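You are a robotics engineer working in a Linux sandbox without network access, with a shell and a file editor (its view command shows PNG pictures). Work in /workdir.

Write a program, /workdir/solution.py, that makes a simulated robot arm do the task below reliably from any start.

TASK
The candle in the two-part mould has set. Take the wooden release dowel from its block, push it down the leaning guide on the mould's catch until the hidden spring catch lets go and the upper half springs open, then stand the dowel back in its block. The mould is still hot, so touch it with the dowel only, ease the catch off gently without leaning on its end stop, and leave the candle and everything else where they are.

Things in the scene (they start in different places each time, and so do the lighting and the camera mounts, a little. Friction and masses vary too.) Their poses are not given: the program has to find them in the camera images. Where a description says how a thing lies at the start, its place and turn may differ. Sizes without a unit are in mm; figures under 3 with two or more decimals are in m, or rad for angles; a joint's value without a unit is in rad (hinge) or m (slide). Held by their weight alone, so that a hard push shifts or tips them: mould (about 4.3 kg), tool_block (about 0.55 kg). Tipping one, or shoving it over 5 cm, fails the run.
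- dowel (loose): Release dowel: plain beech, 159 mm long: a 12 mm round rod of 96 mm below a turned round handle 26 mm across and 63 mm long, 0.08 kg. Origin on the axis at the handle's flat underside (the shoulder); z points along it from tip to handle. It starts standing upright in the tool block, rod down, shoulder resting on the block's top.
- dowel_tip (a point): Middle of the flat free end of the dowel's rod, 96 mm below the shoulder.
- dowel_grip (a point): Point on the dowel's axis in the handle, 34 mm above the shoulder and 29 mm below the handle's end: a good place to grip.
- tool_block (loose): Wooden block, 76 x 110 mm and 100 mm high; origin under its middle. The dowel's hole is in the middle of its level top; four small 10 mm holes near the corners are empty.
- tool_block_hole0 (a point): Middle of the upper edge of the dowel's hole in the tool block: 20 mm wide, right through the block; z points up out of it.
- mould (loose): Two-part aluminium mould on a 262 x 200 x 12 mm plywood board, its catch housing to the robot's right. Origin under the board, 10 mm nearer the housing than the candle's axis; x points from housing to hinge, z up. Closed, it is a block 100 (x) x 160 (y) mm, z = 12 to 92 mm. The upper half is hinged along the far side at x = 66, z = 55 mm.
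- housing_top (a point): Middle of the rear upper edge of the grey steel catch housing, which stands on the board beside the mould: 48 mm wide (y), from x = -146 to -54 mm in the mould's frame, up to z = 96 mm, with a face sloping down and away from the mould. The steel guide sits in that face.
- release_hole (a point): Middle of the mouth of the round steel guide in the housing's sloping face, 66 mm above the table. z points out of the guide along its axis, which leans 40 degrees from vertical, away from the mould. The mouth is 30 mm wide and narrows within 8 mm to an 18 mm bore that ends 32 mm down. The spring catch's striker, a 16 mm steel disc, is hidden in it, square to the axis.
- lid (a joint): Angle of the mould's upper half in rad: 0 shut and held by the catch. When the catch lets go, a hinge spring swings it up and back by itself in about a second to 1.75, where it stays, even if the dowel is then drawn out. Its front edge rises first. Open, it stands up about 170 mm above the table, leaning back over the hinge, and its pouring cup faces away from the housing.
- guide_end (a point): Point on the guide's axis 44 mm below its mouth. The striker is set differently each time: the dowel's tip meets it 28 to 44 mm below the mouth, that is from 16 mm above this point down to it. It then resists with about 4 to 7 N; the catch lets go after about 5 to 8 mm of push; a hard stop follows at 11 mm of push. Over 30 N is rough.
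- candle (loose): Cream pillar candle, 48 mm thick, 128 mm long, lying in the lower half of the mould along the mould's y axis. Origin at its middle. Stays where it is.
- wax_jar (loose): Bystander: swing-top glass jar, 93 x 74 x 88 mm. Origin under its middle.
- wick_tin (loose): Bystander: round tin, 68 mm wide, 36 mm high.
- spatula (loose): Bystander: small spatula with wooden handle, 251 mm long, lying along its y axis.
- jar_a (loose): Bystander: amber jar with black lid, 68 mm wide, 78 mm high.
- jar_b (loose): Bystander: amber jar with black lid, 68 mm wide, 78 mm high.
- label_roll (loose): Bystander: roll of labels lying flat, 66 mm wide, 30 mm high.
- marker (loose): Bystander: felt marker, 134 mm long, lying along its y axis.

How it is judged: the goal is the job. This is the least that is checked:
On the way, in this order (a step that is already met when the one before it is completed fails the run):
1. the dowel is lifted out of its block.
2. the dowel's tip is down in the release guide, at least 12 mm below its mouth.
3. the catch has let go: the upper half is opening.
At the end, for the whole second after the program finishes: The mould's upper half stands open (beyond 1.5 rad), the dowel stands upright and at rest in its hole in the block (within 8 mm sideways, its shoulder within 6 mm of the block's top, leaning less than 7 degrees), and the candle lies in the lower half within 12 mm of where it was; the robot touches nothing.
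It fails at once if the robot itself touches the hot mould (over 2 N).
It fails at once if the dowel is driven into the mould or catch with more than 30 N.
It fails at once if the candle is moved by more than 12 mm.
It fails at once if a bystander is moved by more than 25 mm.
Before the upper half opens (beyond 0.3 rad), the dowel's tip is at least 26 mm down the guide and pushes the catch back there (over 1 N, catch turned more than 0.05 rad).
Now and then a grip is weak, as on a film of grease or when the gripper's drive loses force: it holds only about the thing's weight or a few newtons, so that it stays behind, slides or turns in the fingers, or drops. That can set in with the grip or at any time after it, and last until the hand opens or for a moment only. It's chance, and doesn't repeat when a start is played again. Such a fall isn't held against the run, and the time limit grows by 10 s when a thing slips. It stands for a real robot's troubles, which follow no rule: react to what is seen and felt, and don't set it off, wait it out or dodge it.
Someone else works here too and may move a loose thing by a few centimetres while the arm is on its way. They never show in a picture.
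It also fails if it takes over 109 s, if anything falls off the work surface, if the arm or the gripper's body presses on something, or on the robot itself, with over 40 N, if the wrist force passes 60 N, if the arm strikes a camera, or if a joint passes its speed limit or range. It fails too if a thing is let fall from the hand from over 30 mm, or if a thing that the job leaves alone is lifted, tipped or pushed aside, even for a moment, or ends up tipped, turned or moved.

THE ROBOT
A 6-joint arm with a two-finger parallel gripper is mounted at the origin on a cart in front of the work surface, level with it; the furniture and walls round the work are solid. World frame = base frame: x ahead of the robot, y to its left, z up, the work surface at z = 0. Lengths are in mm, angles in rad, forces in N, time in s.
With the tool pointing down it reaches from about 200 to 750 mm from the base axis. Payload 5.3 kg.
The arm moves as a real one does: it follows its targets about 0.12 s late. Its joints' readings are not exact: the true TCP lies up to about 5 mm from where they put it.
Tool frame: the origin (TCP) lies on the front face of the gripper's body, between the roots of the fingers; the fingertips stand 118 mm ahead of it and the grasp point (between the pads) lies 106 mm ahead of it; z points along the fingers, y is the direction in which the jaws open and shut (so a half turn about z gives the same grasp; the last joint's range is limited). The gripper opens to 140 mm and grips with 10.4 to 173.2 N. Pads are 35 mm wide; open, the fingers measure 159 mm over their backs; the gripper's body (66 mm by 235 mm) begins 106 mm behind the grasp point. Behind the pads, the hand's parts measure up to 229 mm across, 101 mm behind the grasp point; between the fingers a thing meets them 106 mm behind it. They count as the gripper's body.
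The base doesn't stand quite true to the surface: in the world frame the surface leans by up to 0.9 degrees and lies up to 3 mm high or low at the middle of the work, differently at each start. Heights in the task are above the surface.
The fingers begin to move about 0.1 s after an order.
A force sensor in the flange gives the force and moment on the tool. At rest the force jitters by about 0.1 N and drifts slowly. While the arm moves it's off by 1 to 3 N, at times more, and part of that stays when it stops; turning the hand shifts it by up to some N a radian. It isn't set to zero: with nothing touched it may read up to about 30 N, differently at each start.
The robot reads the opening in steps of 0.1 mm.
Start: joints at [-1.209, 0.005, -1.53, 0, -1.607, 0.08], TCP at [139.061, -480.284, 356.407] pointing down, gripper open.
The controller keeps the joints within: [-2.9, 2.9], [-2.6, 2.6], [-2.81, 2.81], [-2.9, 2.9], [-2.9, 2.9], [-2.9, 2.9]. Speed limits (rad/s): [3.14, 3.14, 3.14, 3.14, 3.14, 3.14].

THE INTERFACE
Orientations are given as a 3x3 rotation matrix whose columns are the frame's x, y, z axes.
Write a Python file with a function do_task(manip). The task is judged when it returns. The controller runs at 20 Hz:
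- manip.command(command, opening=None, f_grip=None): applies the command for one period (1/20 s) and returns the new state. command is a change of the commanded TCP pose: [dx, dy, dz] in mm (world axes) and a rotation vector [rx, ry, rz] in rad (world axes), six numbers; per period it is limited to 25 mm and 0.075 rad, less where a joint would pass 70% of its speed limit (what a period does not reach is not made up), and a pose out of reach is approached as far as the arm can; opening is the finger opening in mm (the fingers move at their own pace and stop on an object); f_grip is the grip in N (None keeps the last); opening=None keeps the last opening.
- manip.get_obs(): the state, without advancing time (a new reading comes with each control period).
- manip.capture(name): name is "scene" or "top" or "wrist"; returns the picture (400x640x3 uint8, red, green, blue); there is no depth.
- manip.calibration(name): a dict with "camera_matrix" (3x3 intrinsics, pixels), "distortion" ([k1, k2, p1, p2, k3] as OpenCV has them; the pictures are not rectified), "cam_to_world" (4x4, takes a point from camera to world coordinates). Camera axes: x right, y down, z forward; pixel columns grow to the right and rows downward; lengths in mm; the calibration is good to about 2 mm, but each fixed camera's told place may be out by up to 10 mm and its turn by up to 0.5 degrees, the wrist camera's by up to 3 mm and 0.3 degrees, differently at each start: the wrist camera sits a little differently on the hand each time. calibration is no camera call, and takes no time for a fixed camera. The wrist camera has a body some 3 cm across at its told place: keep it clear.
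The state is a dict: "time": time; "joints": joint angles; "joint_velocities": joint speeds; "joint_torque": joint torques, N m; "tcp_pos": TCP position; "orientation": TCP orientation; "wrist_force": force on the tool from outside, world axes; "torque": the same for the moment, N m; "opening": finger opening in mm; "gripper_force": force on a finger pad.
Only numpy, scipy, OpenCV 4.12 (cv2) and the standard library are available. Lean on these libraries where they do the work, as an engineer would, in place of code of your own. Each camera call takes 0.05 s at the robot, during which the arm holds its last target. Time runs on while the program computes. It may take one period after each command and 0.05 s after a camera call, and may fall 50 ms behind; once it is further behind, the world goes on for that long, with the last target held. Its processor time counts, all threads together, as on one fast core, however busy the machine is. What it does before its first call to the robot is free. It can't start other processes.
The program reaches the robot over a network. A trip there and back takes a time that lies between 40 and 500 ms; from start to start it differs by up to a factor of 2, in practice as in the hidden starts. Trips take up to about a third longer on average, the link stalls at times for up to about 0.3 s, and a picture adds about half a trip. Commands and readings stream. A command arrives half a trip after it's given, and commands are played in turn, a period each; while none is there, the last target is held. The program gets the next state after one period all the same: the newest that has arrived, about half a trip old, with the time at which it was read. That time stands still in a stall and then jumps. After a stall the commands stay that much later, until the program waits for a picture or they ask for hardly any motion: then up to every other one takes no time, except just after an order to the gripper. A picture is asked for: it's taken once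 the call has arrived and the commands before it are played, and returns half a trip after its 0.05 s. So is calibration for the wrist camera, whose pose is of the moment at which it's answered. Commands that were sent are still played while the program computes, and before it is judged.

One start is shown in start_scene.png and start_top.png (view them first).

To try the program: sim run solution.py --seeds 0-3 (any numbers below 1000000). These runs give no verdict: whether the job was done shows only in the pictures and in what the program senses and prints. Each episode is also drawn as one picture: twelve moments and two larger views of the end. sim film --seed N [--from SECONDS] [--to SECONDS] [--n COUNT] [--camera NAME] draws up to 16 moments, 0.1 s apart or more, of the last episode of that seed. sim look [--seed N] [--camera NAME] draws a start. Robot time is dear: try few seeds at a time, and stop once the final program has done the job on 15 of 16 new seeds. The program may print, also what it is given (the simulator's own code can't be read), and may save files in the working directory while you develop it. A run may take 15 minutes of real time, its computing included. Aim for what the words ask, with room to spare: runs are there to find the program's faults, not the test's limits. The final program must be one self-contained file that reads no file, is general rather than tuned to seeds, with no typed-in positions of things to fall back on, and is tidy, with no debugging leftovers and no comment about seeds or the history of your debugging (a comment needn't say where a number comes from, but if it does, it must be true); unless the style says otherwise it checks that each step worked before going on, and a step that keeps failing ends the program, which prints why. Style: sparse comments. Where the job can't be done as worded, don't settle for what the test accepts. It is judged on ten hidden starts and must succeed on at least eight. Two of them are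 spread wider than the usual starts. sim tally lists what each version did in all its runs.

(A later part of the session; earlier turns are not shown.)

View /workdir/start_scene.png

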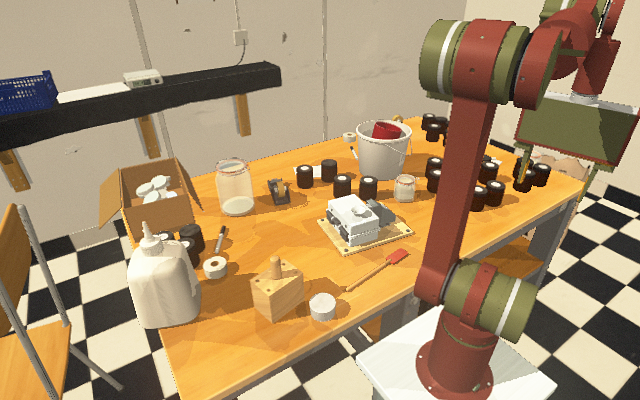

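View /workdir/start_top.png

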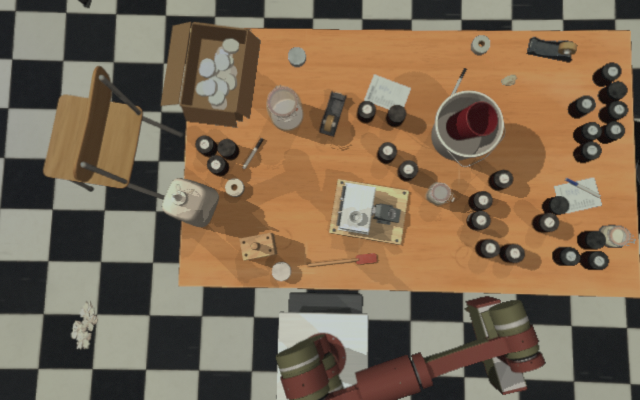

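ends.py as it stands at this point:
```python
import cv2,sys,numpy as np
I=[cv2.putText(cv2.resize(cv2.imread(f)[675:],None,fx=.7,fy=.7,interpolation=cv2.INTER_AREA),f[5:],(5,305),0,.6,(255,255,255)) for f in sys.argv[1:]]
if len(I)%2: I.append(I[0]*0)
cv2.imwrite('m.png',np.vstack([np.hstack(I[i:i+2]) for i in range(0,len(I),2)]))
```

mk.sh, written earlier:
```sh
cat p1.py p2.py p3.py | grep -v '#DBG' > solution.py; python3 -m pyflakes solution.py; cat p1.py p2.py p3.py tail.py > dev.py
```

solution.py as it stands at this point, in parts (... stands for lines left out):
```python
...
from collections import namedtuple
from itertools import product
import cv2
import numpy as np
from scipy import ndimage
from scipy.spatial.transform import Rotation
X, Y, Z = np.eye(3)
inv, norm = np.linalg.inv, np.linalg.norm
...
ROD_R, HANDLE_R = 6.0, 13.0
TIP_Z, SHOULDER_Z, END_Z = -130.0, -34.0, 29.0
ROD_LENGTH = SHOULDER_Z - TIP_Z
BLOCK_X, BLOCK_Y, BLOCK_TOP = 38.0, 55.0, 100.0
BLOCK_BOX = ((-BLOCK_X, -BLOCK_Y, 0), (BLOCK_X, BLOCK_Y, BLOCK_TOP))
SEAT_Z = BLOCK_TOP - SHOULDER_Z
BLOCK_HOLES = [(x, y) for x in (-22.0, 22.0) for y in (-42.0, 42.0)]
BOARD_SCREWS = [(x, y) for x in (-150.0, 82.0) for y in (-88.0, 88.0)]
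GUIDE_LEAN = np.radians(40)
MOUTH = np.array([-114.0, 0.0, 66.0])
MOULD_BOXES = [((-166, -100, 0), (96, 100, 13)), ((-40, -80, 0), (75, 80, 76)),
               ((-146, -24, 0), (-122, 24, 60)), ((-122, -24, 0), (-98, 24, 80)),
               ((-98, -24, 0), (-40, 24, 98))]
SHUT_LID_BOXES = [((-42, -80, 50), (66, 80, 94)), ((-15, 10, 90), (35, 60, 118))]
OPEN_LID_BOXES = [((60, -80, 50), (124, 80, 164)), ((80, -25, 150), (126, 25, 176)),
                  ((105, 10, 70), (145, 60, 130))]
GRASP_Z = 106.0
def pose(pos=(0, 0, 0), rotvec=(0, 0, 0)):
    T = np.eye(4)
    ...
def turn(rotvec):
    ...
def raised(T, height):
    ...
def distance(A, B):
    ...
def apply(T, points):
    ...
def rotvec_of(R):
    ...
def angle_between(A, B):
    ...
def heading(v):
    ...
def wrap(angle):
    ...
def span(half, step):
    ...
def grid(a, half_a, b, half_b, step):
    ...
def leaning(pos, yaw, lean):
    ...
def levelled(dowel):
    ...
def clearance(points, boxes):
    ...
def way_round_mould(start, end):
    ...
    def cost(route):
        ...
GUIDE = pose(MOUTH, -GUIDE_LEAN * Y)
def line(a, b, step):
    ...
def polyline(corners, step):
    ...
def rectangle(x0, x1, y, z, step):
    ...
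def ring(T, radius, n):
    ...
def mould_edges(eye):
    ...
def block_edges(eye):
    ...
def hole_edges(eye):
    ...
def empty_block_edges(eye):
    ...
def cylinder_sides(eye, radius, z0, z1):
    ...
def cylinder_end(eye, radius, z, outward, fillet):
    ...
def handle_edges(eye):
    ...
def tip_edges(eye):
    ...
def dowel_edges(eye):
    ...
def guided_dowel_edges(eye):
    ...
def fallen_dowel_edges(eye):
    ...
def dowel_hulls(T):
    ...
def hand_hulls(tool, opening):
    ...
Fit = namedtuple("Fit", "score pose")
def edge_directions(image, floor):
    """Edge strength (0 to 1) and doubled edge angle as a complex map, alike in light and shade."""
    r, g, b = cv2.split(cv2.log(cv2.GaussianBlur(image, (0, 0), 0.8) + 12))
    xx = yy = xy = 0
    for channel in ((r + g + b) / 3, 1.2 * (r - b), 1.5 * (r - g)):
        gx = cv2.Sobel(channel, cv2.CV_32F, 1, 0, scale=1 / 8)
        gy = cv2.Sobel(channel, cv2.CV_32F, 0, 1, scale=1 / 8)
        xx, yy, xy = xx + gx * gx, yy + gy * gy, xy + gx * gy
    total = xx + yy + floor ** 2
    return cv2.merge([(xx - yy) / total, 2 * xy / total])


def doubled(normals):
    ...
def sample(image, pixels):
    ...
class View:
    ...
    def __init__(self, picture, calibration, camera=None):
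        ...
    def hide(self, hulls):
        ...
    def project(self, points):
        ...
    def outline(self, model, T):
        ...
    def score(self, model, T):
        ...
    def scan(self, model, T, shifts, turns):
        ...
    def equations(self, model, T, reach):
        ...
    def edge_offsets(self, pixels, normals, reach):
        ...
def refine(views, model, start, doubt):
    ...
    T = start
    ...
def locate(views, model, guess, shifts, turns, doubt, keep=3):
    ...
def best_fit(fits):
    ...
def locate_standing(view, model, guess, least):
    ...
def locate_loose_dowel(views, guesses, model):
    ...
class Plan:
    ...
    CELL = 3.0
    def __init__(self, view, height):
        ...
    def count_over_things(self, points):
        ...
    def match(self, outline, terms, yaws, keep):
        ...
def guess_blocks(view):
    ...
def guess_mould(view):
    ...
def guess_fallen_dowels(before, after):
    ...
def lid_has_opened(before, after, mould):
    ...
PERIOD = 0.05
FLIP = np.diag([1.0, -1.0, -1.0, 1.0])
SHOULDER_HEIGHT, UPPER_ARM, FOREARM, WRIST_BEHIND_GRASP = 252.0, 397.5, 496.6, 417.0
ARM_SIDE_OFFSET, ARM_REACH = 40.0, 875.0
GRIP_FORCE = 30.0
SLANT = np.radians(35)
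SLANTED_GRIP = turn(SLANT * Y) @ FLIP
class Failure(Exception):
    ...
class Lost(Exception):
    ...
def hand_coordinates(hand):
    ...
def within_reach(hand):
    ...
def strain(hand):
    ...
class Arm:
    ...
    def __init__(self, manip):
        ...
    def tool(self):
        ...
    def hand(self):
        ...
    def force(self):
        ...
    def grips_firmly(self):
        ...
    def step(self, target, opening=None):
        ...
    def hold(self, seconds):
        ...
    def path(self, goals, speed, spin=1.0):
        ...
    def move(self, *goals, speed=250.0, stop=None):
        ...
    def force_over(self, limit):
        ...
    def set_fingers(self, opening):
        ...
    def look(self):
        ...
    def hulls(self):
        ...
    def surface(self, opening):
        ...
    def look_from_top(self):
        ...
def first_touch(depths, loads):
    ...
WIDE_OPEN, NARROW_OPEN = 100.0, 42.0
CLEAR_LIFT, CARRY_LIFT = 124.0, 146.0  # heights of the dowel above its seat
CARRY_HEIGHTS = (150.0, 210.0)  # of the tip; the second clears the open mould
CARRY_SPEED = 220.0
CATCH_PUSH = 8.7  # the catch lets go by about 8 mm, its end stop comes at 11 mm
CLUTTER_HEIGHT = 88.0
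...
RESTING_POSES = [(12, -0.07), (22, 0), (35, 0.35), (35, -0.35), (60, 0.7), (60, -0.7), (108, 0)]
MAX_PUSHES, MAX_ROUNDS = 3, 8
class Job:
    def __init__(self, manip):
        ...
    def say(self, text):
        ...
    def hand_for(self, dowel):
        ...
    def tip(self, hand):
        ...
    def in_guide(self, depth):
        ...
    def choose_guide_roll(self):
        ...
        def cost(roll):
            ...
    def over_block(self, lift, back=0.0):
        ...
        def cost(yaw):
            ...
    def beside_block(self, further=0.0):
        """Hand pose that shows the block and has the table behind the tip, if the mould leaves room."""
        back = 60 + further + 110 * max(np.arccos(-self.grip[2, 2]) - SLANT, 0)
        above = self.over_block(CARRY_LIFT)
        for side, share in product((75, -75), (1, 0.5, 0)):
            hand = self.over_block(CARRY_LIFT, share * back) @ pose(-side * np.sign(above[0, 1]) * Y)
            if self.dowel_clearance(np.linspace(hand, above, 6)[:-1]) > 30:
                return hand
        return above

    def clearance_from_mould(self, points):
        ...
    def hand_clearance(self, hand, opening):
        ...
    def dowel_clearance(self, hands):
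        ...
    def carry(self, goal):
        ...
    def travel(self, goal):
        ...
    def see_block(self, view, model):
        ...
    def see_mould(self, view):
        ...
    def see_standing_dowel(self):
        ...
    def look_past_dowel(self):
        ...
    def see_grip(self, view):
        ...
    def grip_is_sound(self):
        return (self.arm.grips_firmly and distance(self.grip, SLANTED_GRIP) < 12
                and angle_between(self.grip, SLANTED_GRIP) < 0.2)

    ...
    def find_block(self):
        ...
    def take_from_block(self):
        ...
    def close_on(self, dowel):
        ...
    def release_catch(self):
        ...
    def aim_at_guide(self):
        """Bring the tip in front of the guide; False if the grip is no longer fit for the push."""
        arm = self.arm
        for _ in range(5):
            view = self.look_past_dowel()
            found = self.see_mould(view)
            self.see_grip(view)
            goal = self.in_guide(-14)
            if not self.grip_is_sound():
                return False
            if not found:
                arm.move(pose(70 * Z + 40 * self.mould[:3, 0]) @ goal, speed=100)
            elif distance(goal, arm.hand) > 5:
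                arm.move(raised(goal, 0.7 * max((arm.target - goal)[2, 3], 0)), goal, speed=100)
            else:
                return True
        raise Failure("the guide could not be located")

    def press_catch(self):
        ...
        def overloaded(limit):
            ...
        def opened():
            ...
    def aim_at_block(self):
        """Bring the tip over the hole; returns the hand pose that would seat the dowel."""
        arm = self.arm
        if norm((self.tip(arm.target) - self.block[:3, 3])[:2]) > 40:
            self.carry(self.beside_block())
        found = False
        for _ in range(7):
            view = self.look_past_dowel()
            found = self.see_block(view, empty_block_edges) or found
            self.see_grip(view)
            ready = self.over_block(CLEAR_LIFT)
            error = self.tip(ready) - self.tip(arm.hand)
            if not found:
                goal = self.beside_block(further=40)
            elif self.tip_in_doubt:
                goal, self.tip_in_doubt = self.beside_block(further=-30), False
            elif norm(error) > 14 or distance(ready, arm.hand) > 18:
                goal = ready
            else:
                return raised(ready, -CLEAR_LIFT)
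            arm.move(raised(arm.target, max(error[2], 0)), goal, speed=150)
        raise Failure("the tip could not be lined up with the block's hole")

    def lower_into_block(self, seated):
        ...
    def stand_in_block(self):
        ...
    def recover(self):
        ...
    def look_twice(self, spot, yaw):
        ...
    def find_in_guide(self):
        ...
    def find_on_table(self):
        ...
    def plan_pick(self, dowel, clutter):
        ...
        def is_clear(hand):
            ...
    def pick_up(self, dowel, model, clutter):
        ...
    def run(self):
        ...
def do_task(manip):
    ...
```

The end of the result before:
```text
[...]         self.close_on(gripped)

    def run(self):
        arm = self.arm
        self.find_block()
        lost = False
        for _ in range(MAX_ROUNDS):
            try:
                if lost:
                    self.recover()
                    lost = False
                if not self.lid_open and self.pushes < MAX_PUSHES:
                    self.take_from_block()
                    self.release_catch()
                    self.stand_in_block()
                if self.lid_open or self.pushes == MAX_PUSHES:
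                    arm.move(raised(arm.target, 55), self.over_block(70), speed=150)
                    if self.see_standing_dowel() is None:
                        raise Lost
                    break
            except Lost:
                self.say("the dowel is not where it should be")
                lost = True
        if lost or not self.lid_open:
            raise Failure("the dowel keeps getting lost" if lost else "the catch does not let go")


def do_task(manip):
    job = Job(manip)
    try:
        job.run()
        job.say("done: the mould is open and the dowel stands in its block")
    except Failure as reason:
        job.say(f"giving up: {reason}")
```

```bash
cd /workdir; python3 - <<'E'
def rep(a,b):
    global s
    assert a in s,a
    s=s.replace(a,b)
s=open('p3.py').read()
rep('''            if self.dowel_clearance(np.linspace(hand, above, 6)[:-1]) > 30:
''','''            sight = np.linspace(apply(self.block, BLOCK_TOP * Z),
                                apply(hand, self.arm.mount[:3, 3] - GRASP_Z * Z), 40)
            if (self.dowel_clearance(np.linspace(hand, above, 6)[:-1]) > 30
                    and self.clearance_from_mould(sight) > 20):
''')
rep('''        for _ in range(7):
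''','''        for looks in range(7):
''')
rep('''            if not found:
                goal = self.beside_block(further=40)
''','''            if not found and looks < 2:  # after that, feel for the hole where it was last seen
                goal = self.beside_block(further=40) if looks else self.over_block(CARRY_LIFT)
''')
rep('''        return (self.arm.grips_firmly and distance(self.grip, SLANTED_GRIP) < 12
                and angle_between(self.grip, SLANTED_GRIP) < 0.2)''','''        sound = (self.arm.grips_firmly and distance(self.grip, SLANTED_GRIP) < 12
                 and angle_between(self.grip, SLANTED_GRIP) < 0.2)
        if not sound:
            self.say("the grip is weak or askew; putting the dowel back to grip it afresh")
        return sound''')
open('p3.py','w').write(s)
s=open('p1.py').read()
rep("Edge strength (0 to 1) and doubled edge angle as a complex map, alike in light and shade.","Per pixel, a vector of edge strength (0 to 1, alike in shade) at twice the gradient's angle.")
open('p1.py','w').write(s)
E
sh mk.sh; python3 t11.py | head -2; md5sum solution.py; sim run solution.py --seeds 200-207
```

```text
[ 450.05 -119.93   62.53  331.57 -439.74   38.29   20.99    7.59   34.27    0.      1.29    1.53    0.6    12.26    0.  ]
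[709.87 178.48 117.56 643.5  415.96  42.13  71.92 111.86  34.57   0.     2.82   2.23   1.98  16.62   0.5 ]
2f1eba6e3e7372554eb97d627996046b  solution.py
seed 200: ran (45.38 s, 0.3 s of it while the program computed)
  peaks (forces smoothed over 0.04 s; joint_speed as a share of its limit): {'wrist_N': 9.93, 'joint_speed': 0.29}
  printed:
     25.7 s: the striker is 37.6 mm down the guide
     29.7 s: the mould is open; pushed 6.0 N
     43.7 s: done: the mould is open and the dowel stands in its block
seed 201: ran (50.55 s, 0.24 s of it while the program computed)
  peaks (forces smoothed over 0.04 s; joint_speed as a share of its limit): {'wrist_N': 12.61, 'joint_speed': 0.42}
  printed:
     27.8 s: the striker is 40.8 mm down the guide
     32.0 s: the mould is open; pushed 6.6 N
     48.9 s: done: the mould is open and the dowel stands in its block
seed 202: ran (46.82 s, 0.79 s of it while the program computed)
  peaks (forces smoothed over 0.04 s; joint_speed as a share of its limit): {'wrist_N': 10.81, 'joint_speed': 0.4}
  printed:
     25.0 s: the striker is 31.1 mm down the guide
     28.8 s: the mould is open; pushed 6.5 N
     45.3 s: done: the mould is open and the dowel stands in its block
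seed 203: ran (56.53 s, 0.27 s of it while the program computed)
  peaks (forces smoothed over 0.04 s; joint_speed as a share of its limit): {'wrist_N': 9.2, 'joint_speed': 0.26}
  printed:
     11.0 s: the grip is weak or askew; putting the dowel back to grip it afresh
     37.2 s: the striker is 39.2 mm down the guide
     41.4 s: the mould is open; pushed 5.6 N
     55.0 s: done: the mould is open and the dowel stands in its block
seed 204: ran (43.29 s, 0.28 s of it while the program computed)
  peaks (forces smoothed over 0.04 s; joint_speed as a share of its limit): {'wrist_N': 9.17, 'joint_speed': 0.29}
  printed:
     24.1 s: the striker is 38.2 mm down the guide
     28.1 s: the mould is open; pushed 6.1 N
     41.7 s: done: the mould is open and the dowel stands in its block
seed 205: ran (45.82 s, 0.47 s of it while the program computed)
  peaks (forces smoothed over 0.04 s; joint_speed as a share of its limit): {'wrist_N': 10.95, 'joint_speed': 0.3}
  printed:
     25.5 s: the striker is 35.6 mm down the guide
     29.4 s: the mould is open; pushed 6.5 N
     44.1 s: done: the mould is open and the dowel stands in its block
seed 206: ran (51.8 s, 0.4 s of it while the program computed)
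  peaks (forces smoothed over 0.04 s; joint_speed as a share of its limit): {'wrist_N': 13.63, 'joint_speed': 0.4}
  printed:
     28.7 s: the striker is 41.8 mm down the guide
     32.9 s: the mould is open; pushed 7.3 N
     50.1 s: done: the mould is open and the dowel stands in its block
seed 207: ran (43.09 s, 0.28 s of it while the program computed)
  peaks (forces smoothed over 0.04 s; joint_speed as a share of its limit): {'wrist_N': 7.63, 'joint_speed': 0.31}
  printed:
     23.1 s: the striker is 30.0 mm down the guide
     27.3 s: the mould is open; pushed 6.2 N
     41.4 s: done: the mould is open and the dowel stands in its block
seed 200 drawn, picture: /workdir/pics/film_48_200.png
seed 201 drawn, picture: /workdir/pics/film_48_201.png
seed 202 drawn, picture: /workdir/pics/film_48_202.png
seed 203 drawn, picture: /workdir/pics/film_48_203.png
seed 204 drawn, picture: /workdir/pics/film_48_204.png
seed 205 drawn, picture: /workdir/pics/film_48_205.png
seed 206 drawn, picture: /workdir/pics/film_48_206.png
seed 207 drawn, picture: /workdir/pics/film_48_207.png
8 run
```

```bash
cd /workdir; sim run solution.py --seeds 208-215; cat > ends.py <<'E'
import cv2,sys,numpy as np
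I=[]
for f in sys.argv[1:]:
    a=cv2.imread(f)
    t=[cv2.resize(x,(260,200),interpolation=cv2.INTER_CUBIC) for x in (a[60:185,30:195],a[510:635,930:1095])]+[cv2.resize(a[675:1040,60:540],(260,200),interpolation=cv2.INTER_AREA)]
    I.append(cv2.putText(np.hstack(t),f[-7:-4],(5,18),0,.6,(255,255,255),2))
cv2.imwrite('m.png',np.vstack([np.hstack(I[i:i+2]) for i in range(0,len(I),2)]))
E
python3 ends.py $(ls pics/film_*_2[01][0-9].png)
```

View /workdir/m.png

```text
seed 208: ran (49.11 s, 0.23 s of it while the program computed)
  peaks (forces smoothed over 0.04 s; joint_speed as a share of its limit): {'wrist_N': 12.18, 'joint_speed': 0.38}
  printed:
     25.9 s: the striker is 28.5 mm down the guide
     30.0 s: the mould is open; pushed 6.4 N
     47.4 s: done: the mould is open and the dowel stands in its block
seed 209: ran (48.46 s, 0.92 s of it while the program computed)
  peaks (forces smoothed over 0.04 s; joint_speed as a share of its limit): {'wrist_N': 11.46, 'joint_speed': 0.4}
  printed:
     25.7 s: the striker is 28.1 mm down the guide
     29.8 s: the mould is open; pushed 6.0 N
     46.8 s: done: the mould is open and the dowel stands in its block
seed 210: ran (47.39 s, 0.92 s of it while the program computed)
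  peaks (forces smoothed over 0.04 s; joint_speed as a share of its limit): {'wrist_N': 9.23, 'joint_speed': 0.43}
  printed:
     25.5 s: the striker is 33.5 mm down the guide
     29.6 s: the mould is open; pushed 5.9 N
     45.8 s: done: the mould is open and the dowel stands in its block
seed 211: ran (48.78 s, 0.53 s of it while the program computed)
  peaks (forces smoothed over 0.04 s; joint_speed as a share of its limit): {'wrist_N': 12.36, 'joint_speed': 0.43}
  printed:
     26.0 s: the striker is 31.5 mm down the guide
     30.0 s: the mould is open; pushed 6.4 N
     47.2 s: done: the mould is open and the dowel stands in its block
seed 212: ran (49.71 s, 1.14 s of it while the program computed)
  peaks (forces smoothed over 0.04 s; joint_speed as a share of its limit): {'wrist_N': 10.11, 'joint_speed': 0.42}
  printed:
     26.8 s: the striker is 38.5 mm down the guide
     31.1 s: the mould is open; pushed 6.6 N
     48.2 s: done: the mould is open and the dowel stands in its block
seed 213: ran (51.85 s, 0.25 s of it while the program computed)
  peaks (forces smoothed over 0.04 s; joint_speed as a share of its limit): {'wrist_N': 12.8, 'joint_speed': 0.41}
  printed:
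     28.5 s: the striker is 40.8 mm down the guide
     32.6 s: the mould is open; pushed 6.8 N
     50.1 s: done: the mould is open and the dowel stands in its block
seed 214: ran (42.03 s, 0.23 s of it while the program computed)
  peaks (forces smoothed over 0.04 s; joint_speed as a share of its limit): {'wrist_N': 7.43, 'joint_speed': 0.31}
  printed:
     23.5 s: the striker is 36.0 mm down the guide
     27.4 s: the mould is open; pushed 5.8 N
     40.5 s: done: the mould is open and the dowel stands in its block
seed 215: ran (45.18 s, 0.41 s of it while the program computed)
  peaks (forces smoothed over 0.04 s; joint_speed as a share of its limit): {'wrist_N': 8.82, 'joint_speed': 0.38}
  printed:
     24.8 s: the striker is 36.3 mm down the guide
     29.0 s: the mould is open; pushed 6.2 N
     43.5 s: done: the mould is open and the dowel stands in its block
seed 208 drawn, picture: /workdir/pics/film_56_208.png
seed 209 drawn, picture: /workdir/pics/film_56_209.png
seed 210 drawn, picture: /workdir/pics/film_56_210.png
seed 211 drawn, picture: /workdir/pics/film_56_211.png
seed 212 drawn, picture: /workdir/pics/film_56_212.png
seed 213 drawn, picture: /workdir/pics/film_56_213.png
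seed 214 drawn, picture: /workdir/pics/film_56_214.png
seed 215 drawn, picture: /workdir/pics/film_56_215.png
8 run
```

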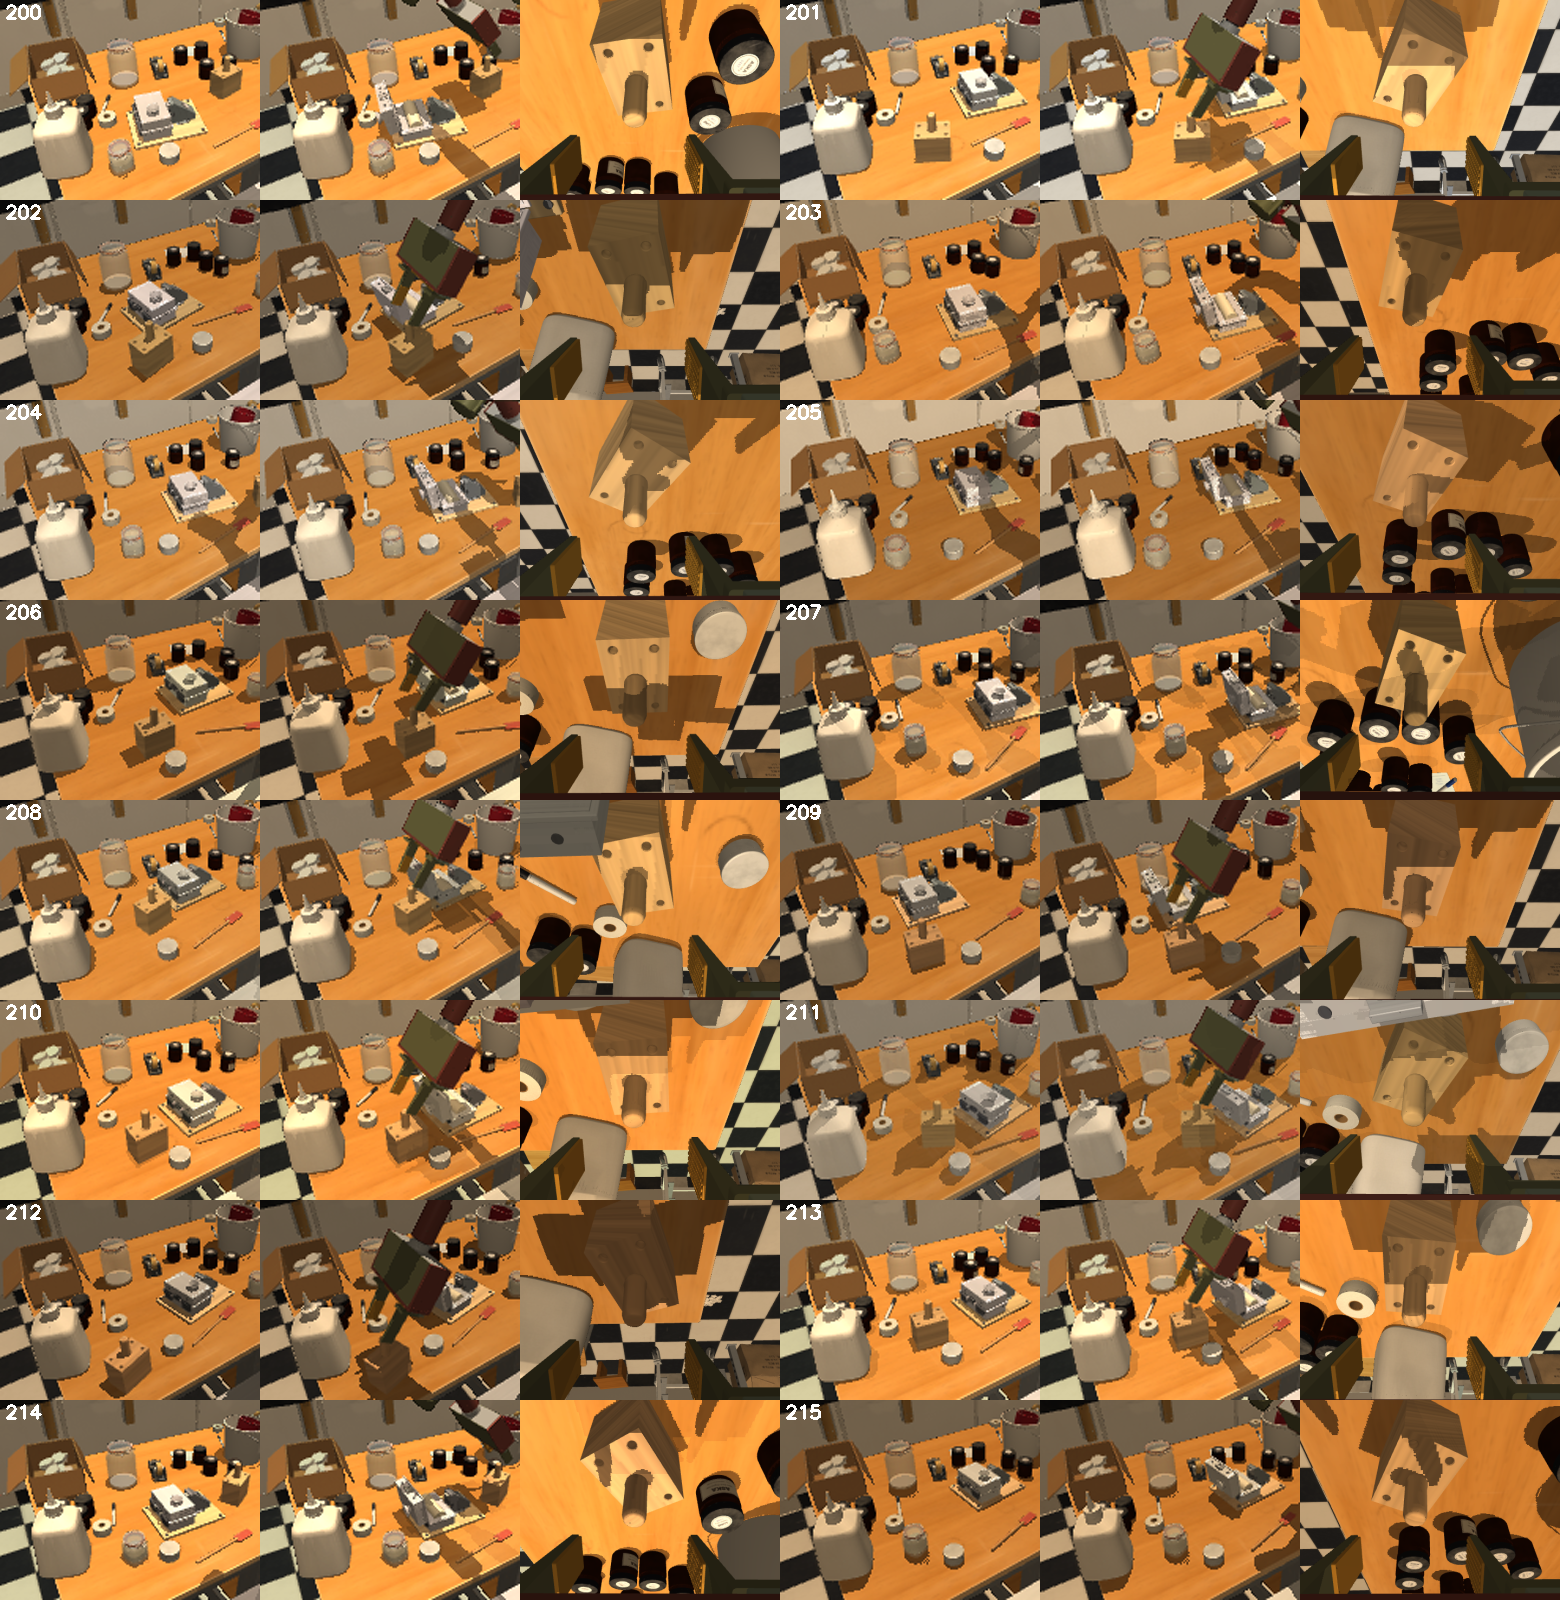

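```bash
cd /workdir; sim tally solution.py | tail -12; mkdir -p dev && mv e?.py p?.py t*.py inj?.py lib.py fk.py pl.py ends.py dev.py mk.sh m.png m2.png d dev/; rm -rf __pycache__; md5sum solution.py; grep -nE 'DBG|HOOK|PUSH\.|pickle|open\(|seed' solution.py; ls
```

```text
version 3, e2.py: 1 runs, on seeds 2; peak wrist force 1 N, highest fall 0 mm, largest shift of a thing to be left alone 0 mm
version 4, dev.py: 3 runs, on seeds 1-3; peak wrist force 11 N, highest fall 0 mm, largest shift of a thing to be left alone 0 mm
version 5, dev.py: 8 runs, on seeds 4-11; peak wrist force 14 N, highest fall 58 mm, largest shift of a thing to be left alone 0 mm
version 6, dev.py: 4 runs, on seeds 12-15; peak wrist force 13 N, highest fall 112 mm, largest shift of a thing to be left alone 20 mm
version 7, dev.py: 3 runs, on seeds 17-19; peak wrist force 11 N, highest fall 91 mm, largest shift of a thing to be left alone 0 mm
version 8, dev.py: 4 runs, on seeds 20-23; peak wrist force 27 N, highest fall 38 mm, largest shift of a thing to be left alone 0 mm
version 9, dev.py: 2 runs, on seeds 24-25; peak wrist force 11 N, highest fall 3 mm, largest shift of a thing to be left alone 0 mm
version 10, dev.py: 2 runs, on seeds 26-27; peak wrist force 61 N, highest fall 112 mm, largest shift of a thing to be left alone 27 mm
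version 11, dev.py: 3 runs, on seeds 26-28; peak wrist force 22 N, highest fall 125 mm, largest shift of a thing to be left alone 210 mm
version 12, dev.py: 2 runs, on seeds 26,39; peak wrist force 13 N, highest fall 0 mm, largest shift of a thing to be left alone 0 mm
version 13, solution.py: 6 runs, on seeds 100-105; peak wrist force 13 N, highest fall 0 mm, largest shift of a thing to be left alone 0 mm
version 14, solution.py as it stands: 16 runs, on seeds 200-215; peak wrist force 14 N, highest fall 0 mm, largest shift of a thing to be left alone 0 mm
2f1eba6e3e7372554eb97d627996046b  solution.py
dev
pics
solution.py
start_scene.png
start_top.png
mv: cannot stat 'pl.py': No such file or directory
```

```bash
cd /workdir/dev; python3 - <<'E'
import cv2,pickle,numpy as np
R=[]
for s,f in((26,None),(27,6674),(28,31929)):
    a=cv2.imread(f'../pics/look_{s+1}.png')
    b=a*0
    if f:
        T=[p for n,p,k in pickle.load(open(f'd/r_{f}.pkl','rb'))['P'] if n=='top'];b=T[1][...,::-1]
    c=cv2.imread(f'../pics/film_32_{s}.png')[675:,600:]
    R.append(np.hstack([cv2.resize(x,(540,330),interpolation=cv2.INTER_CUBIC) for x in(a[100:300,170:500],b[100:300,170:500],c[113:340,130:505])]))
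cv2.imwrite('m.png',np.vstack(R))
E
```

View /workdir/dev/m.png

View /workdir/pics/film_32_26.png

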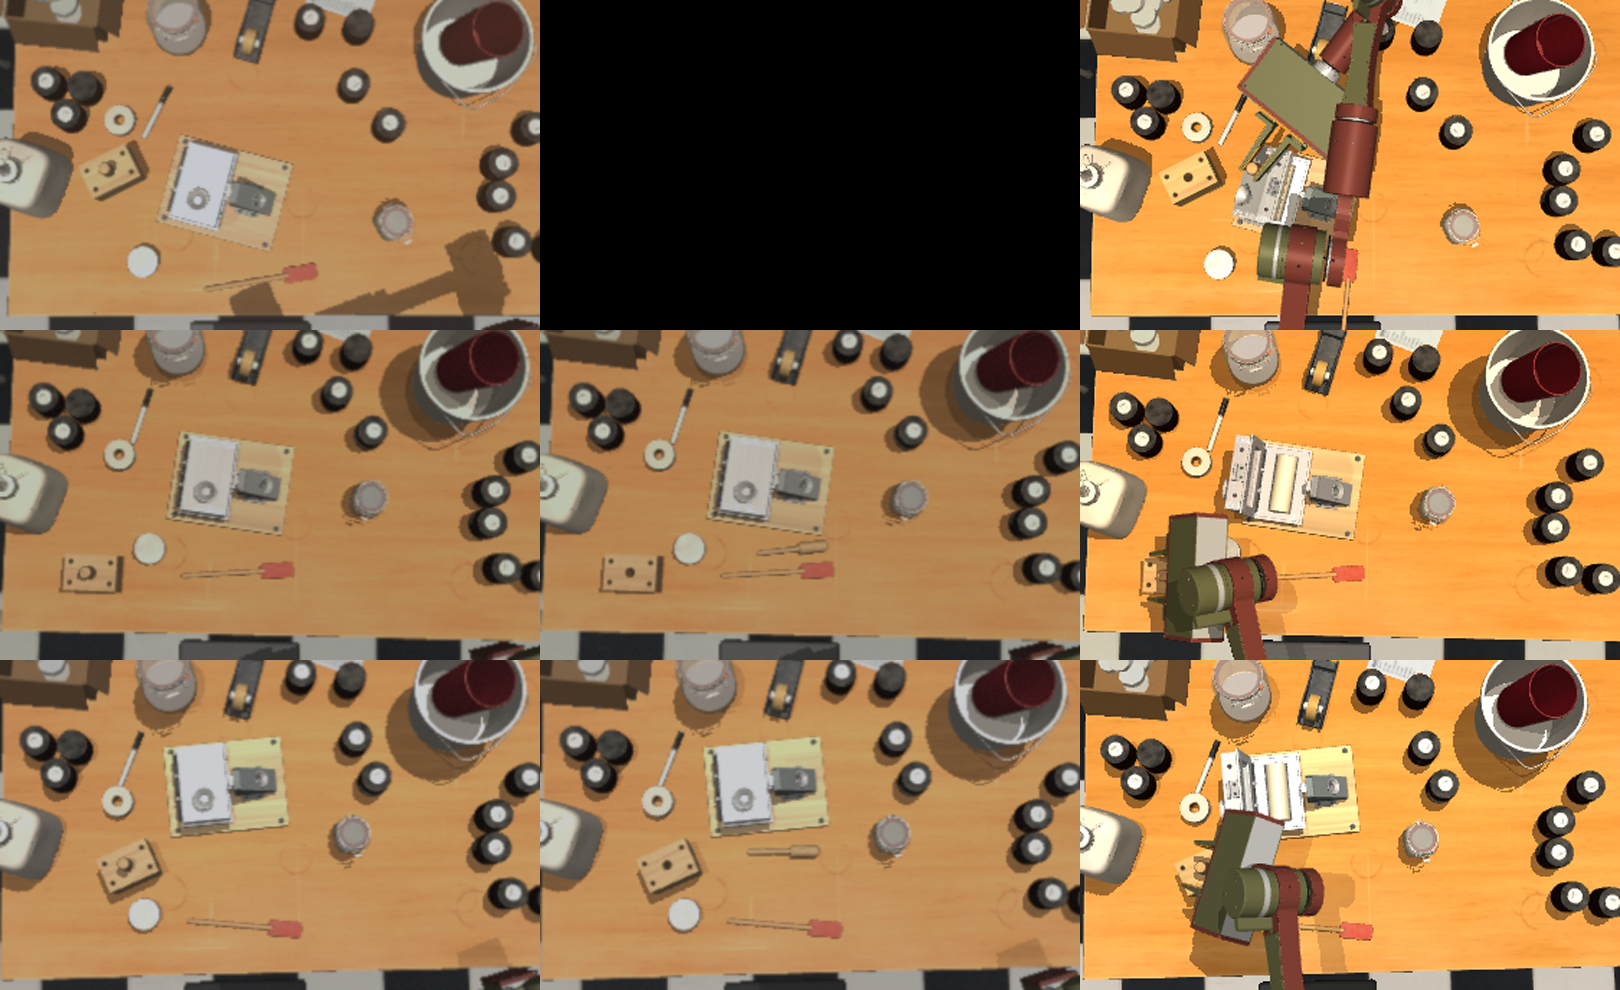

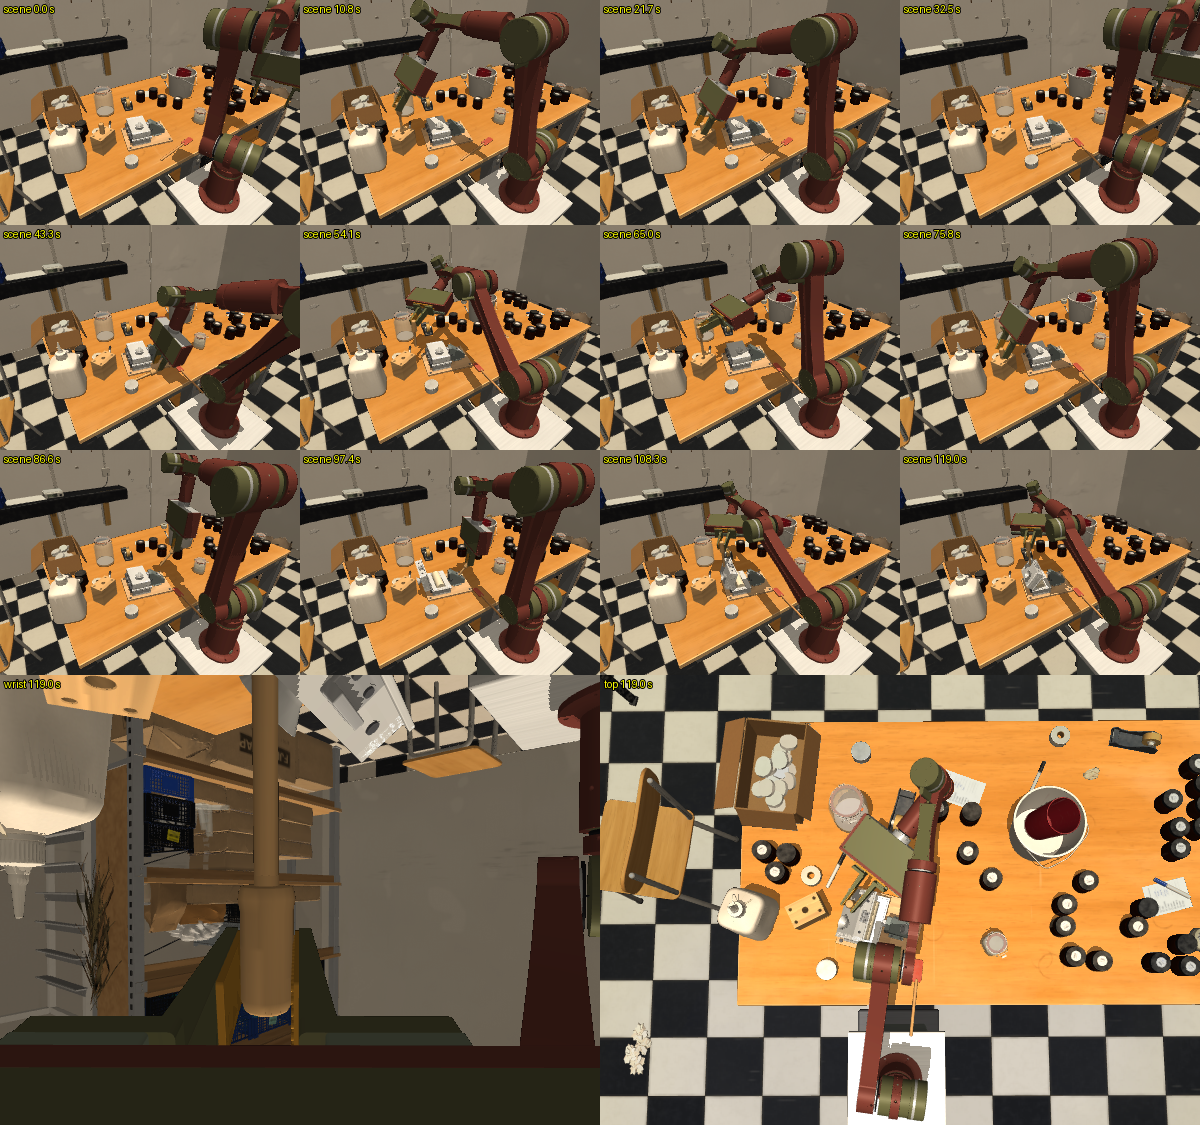

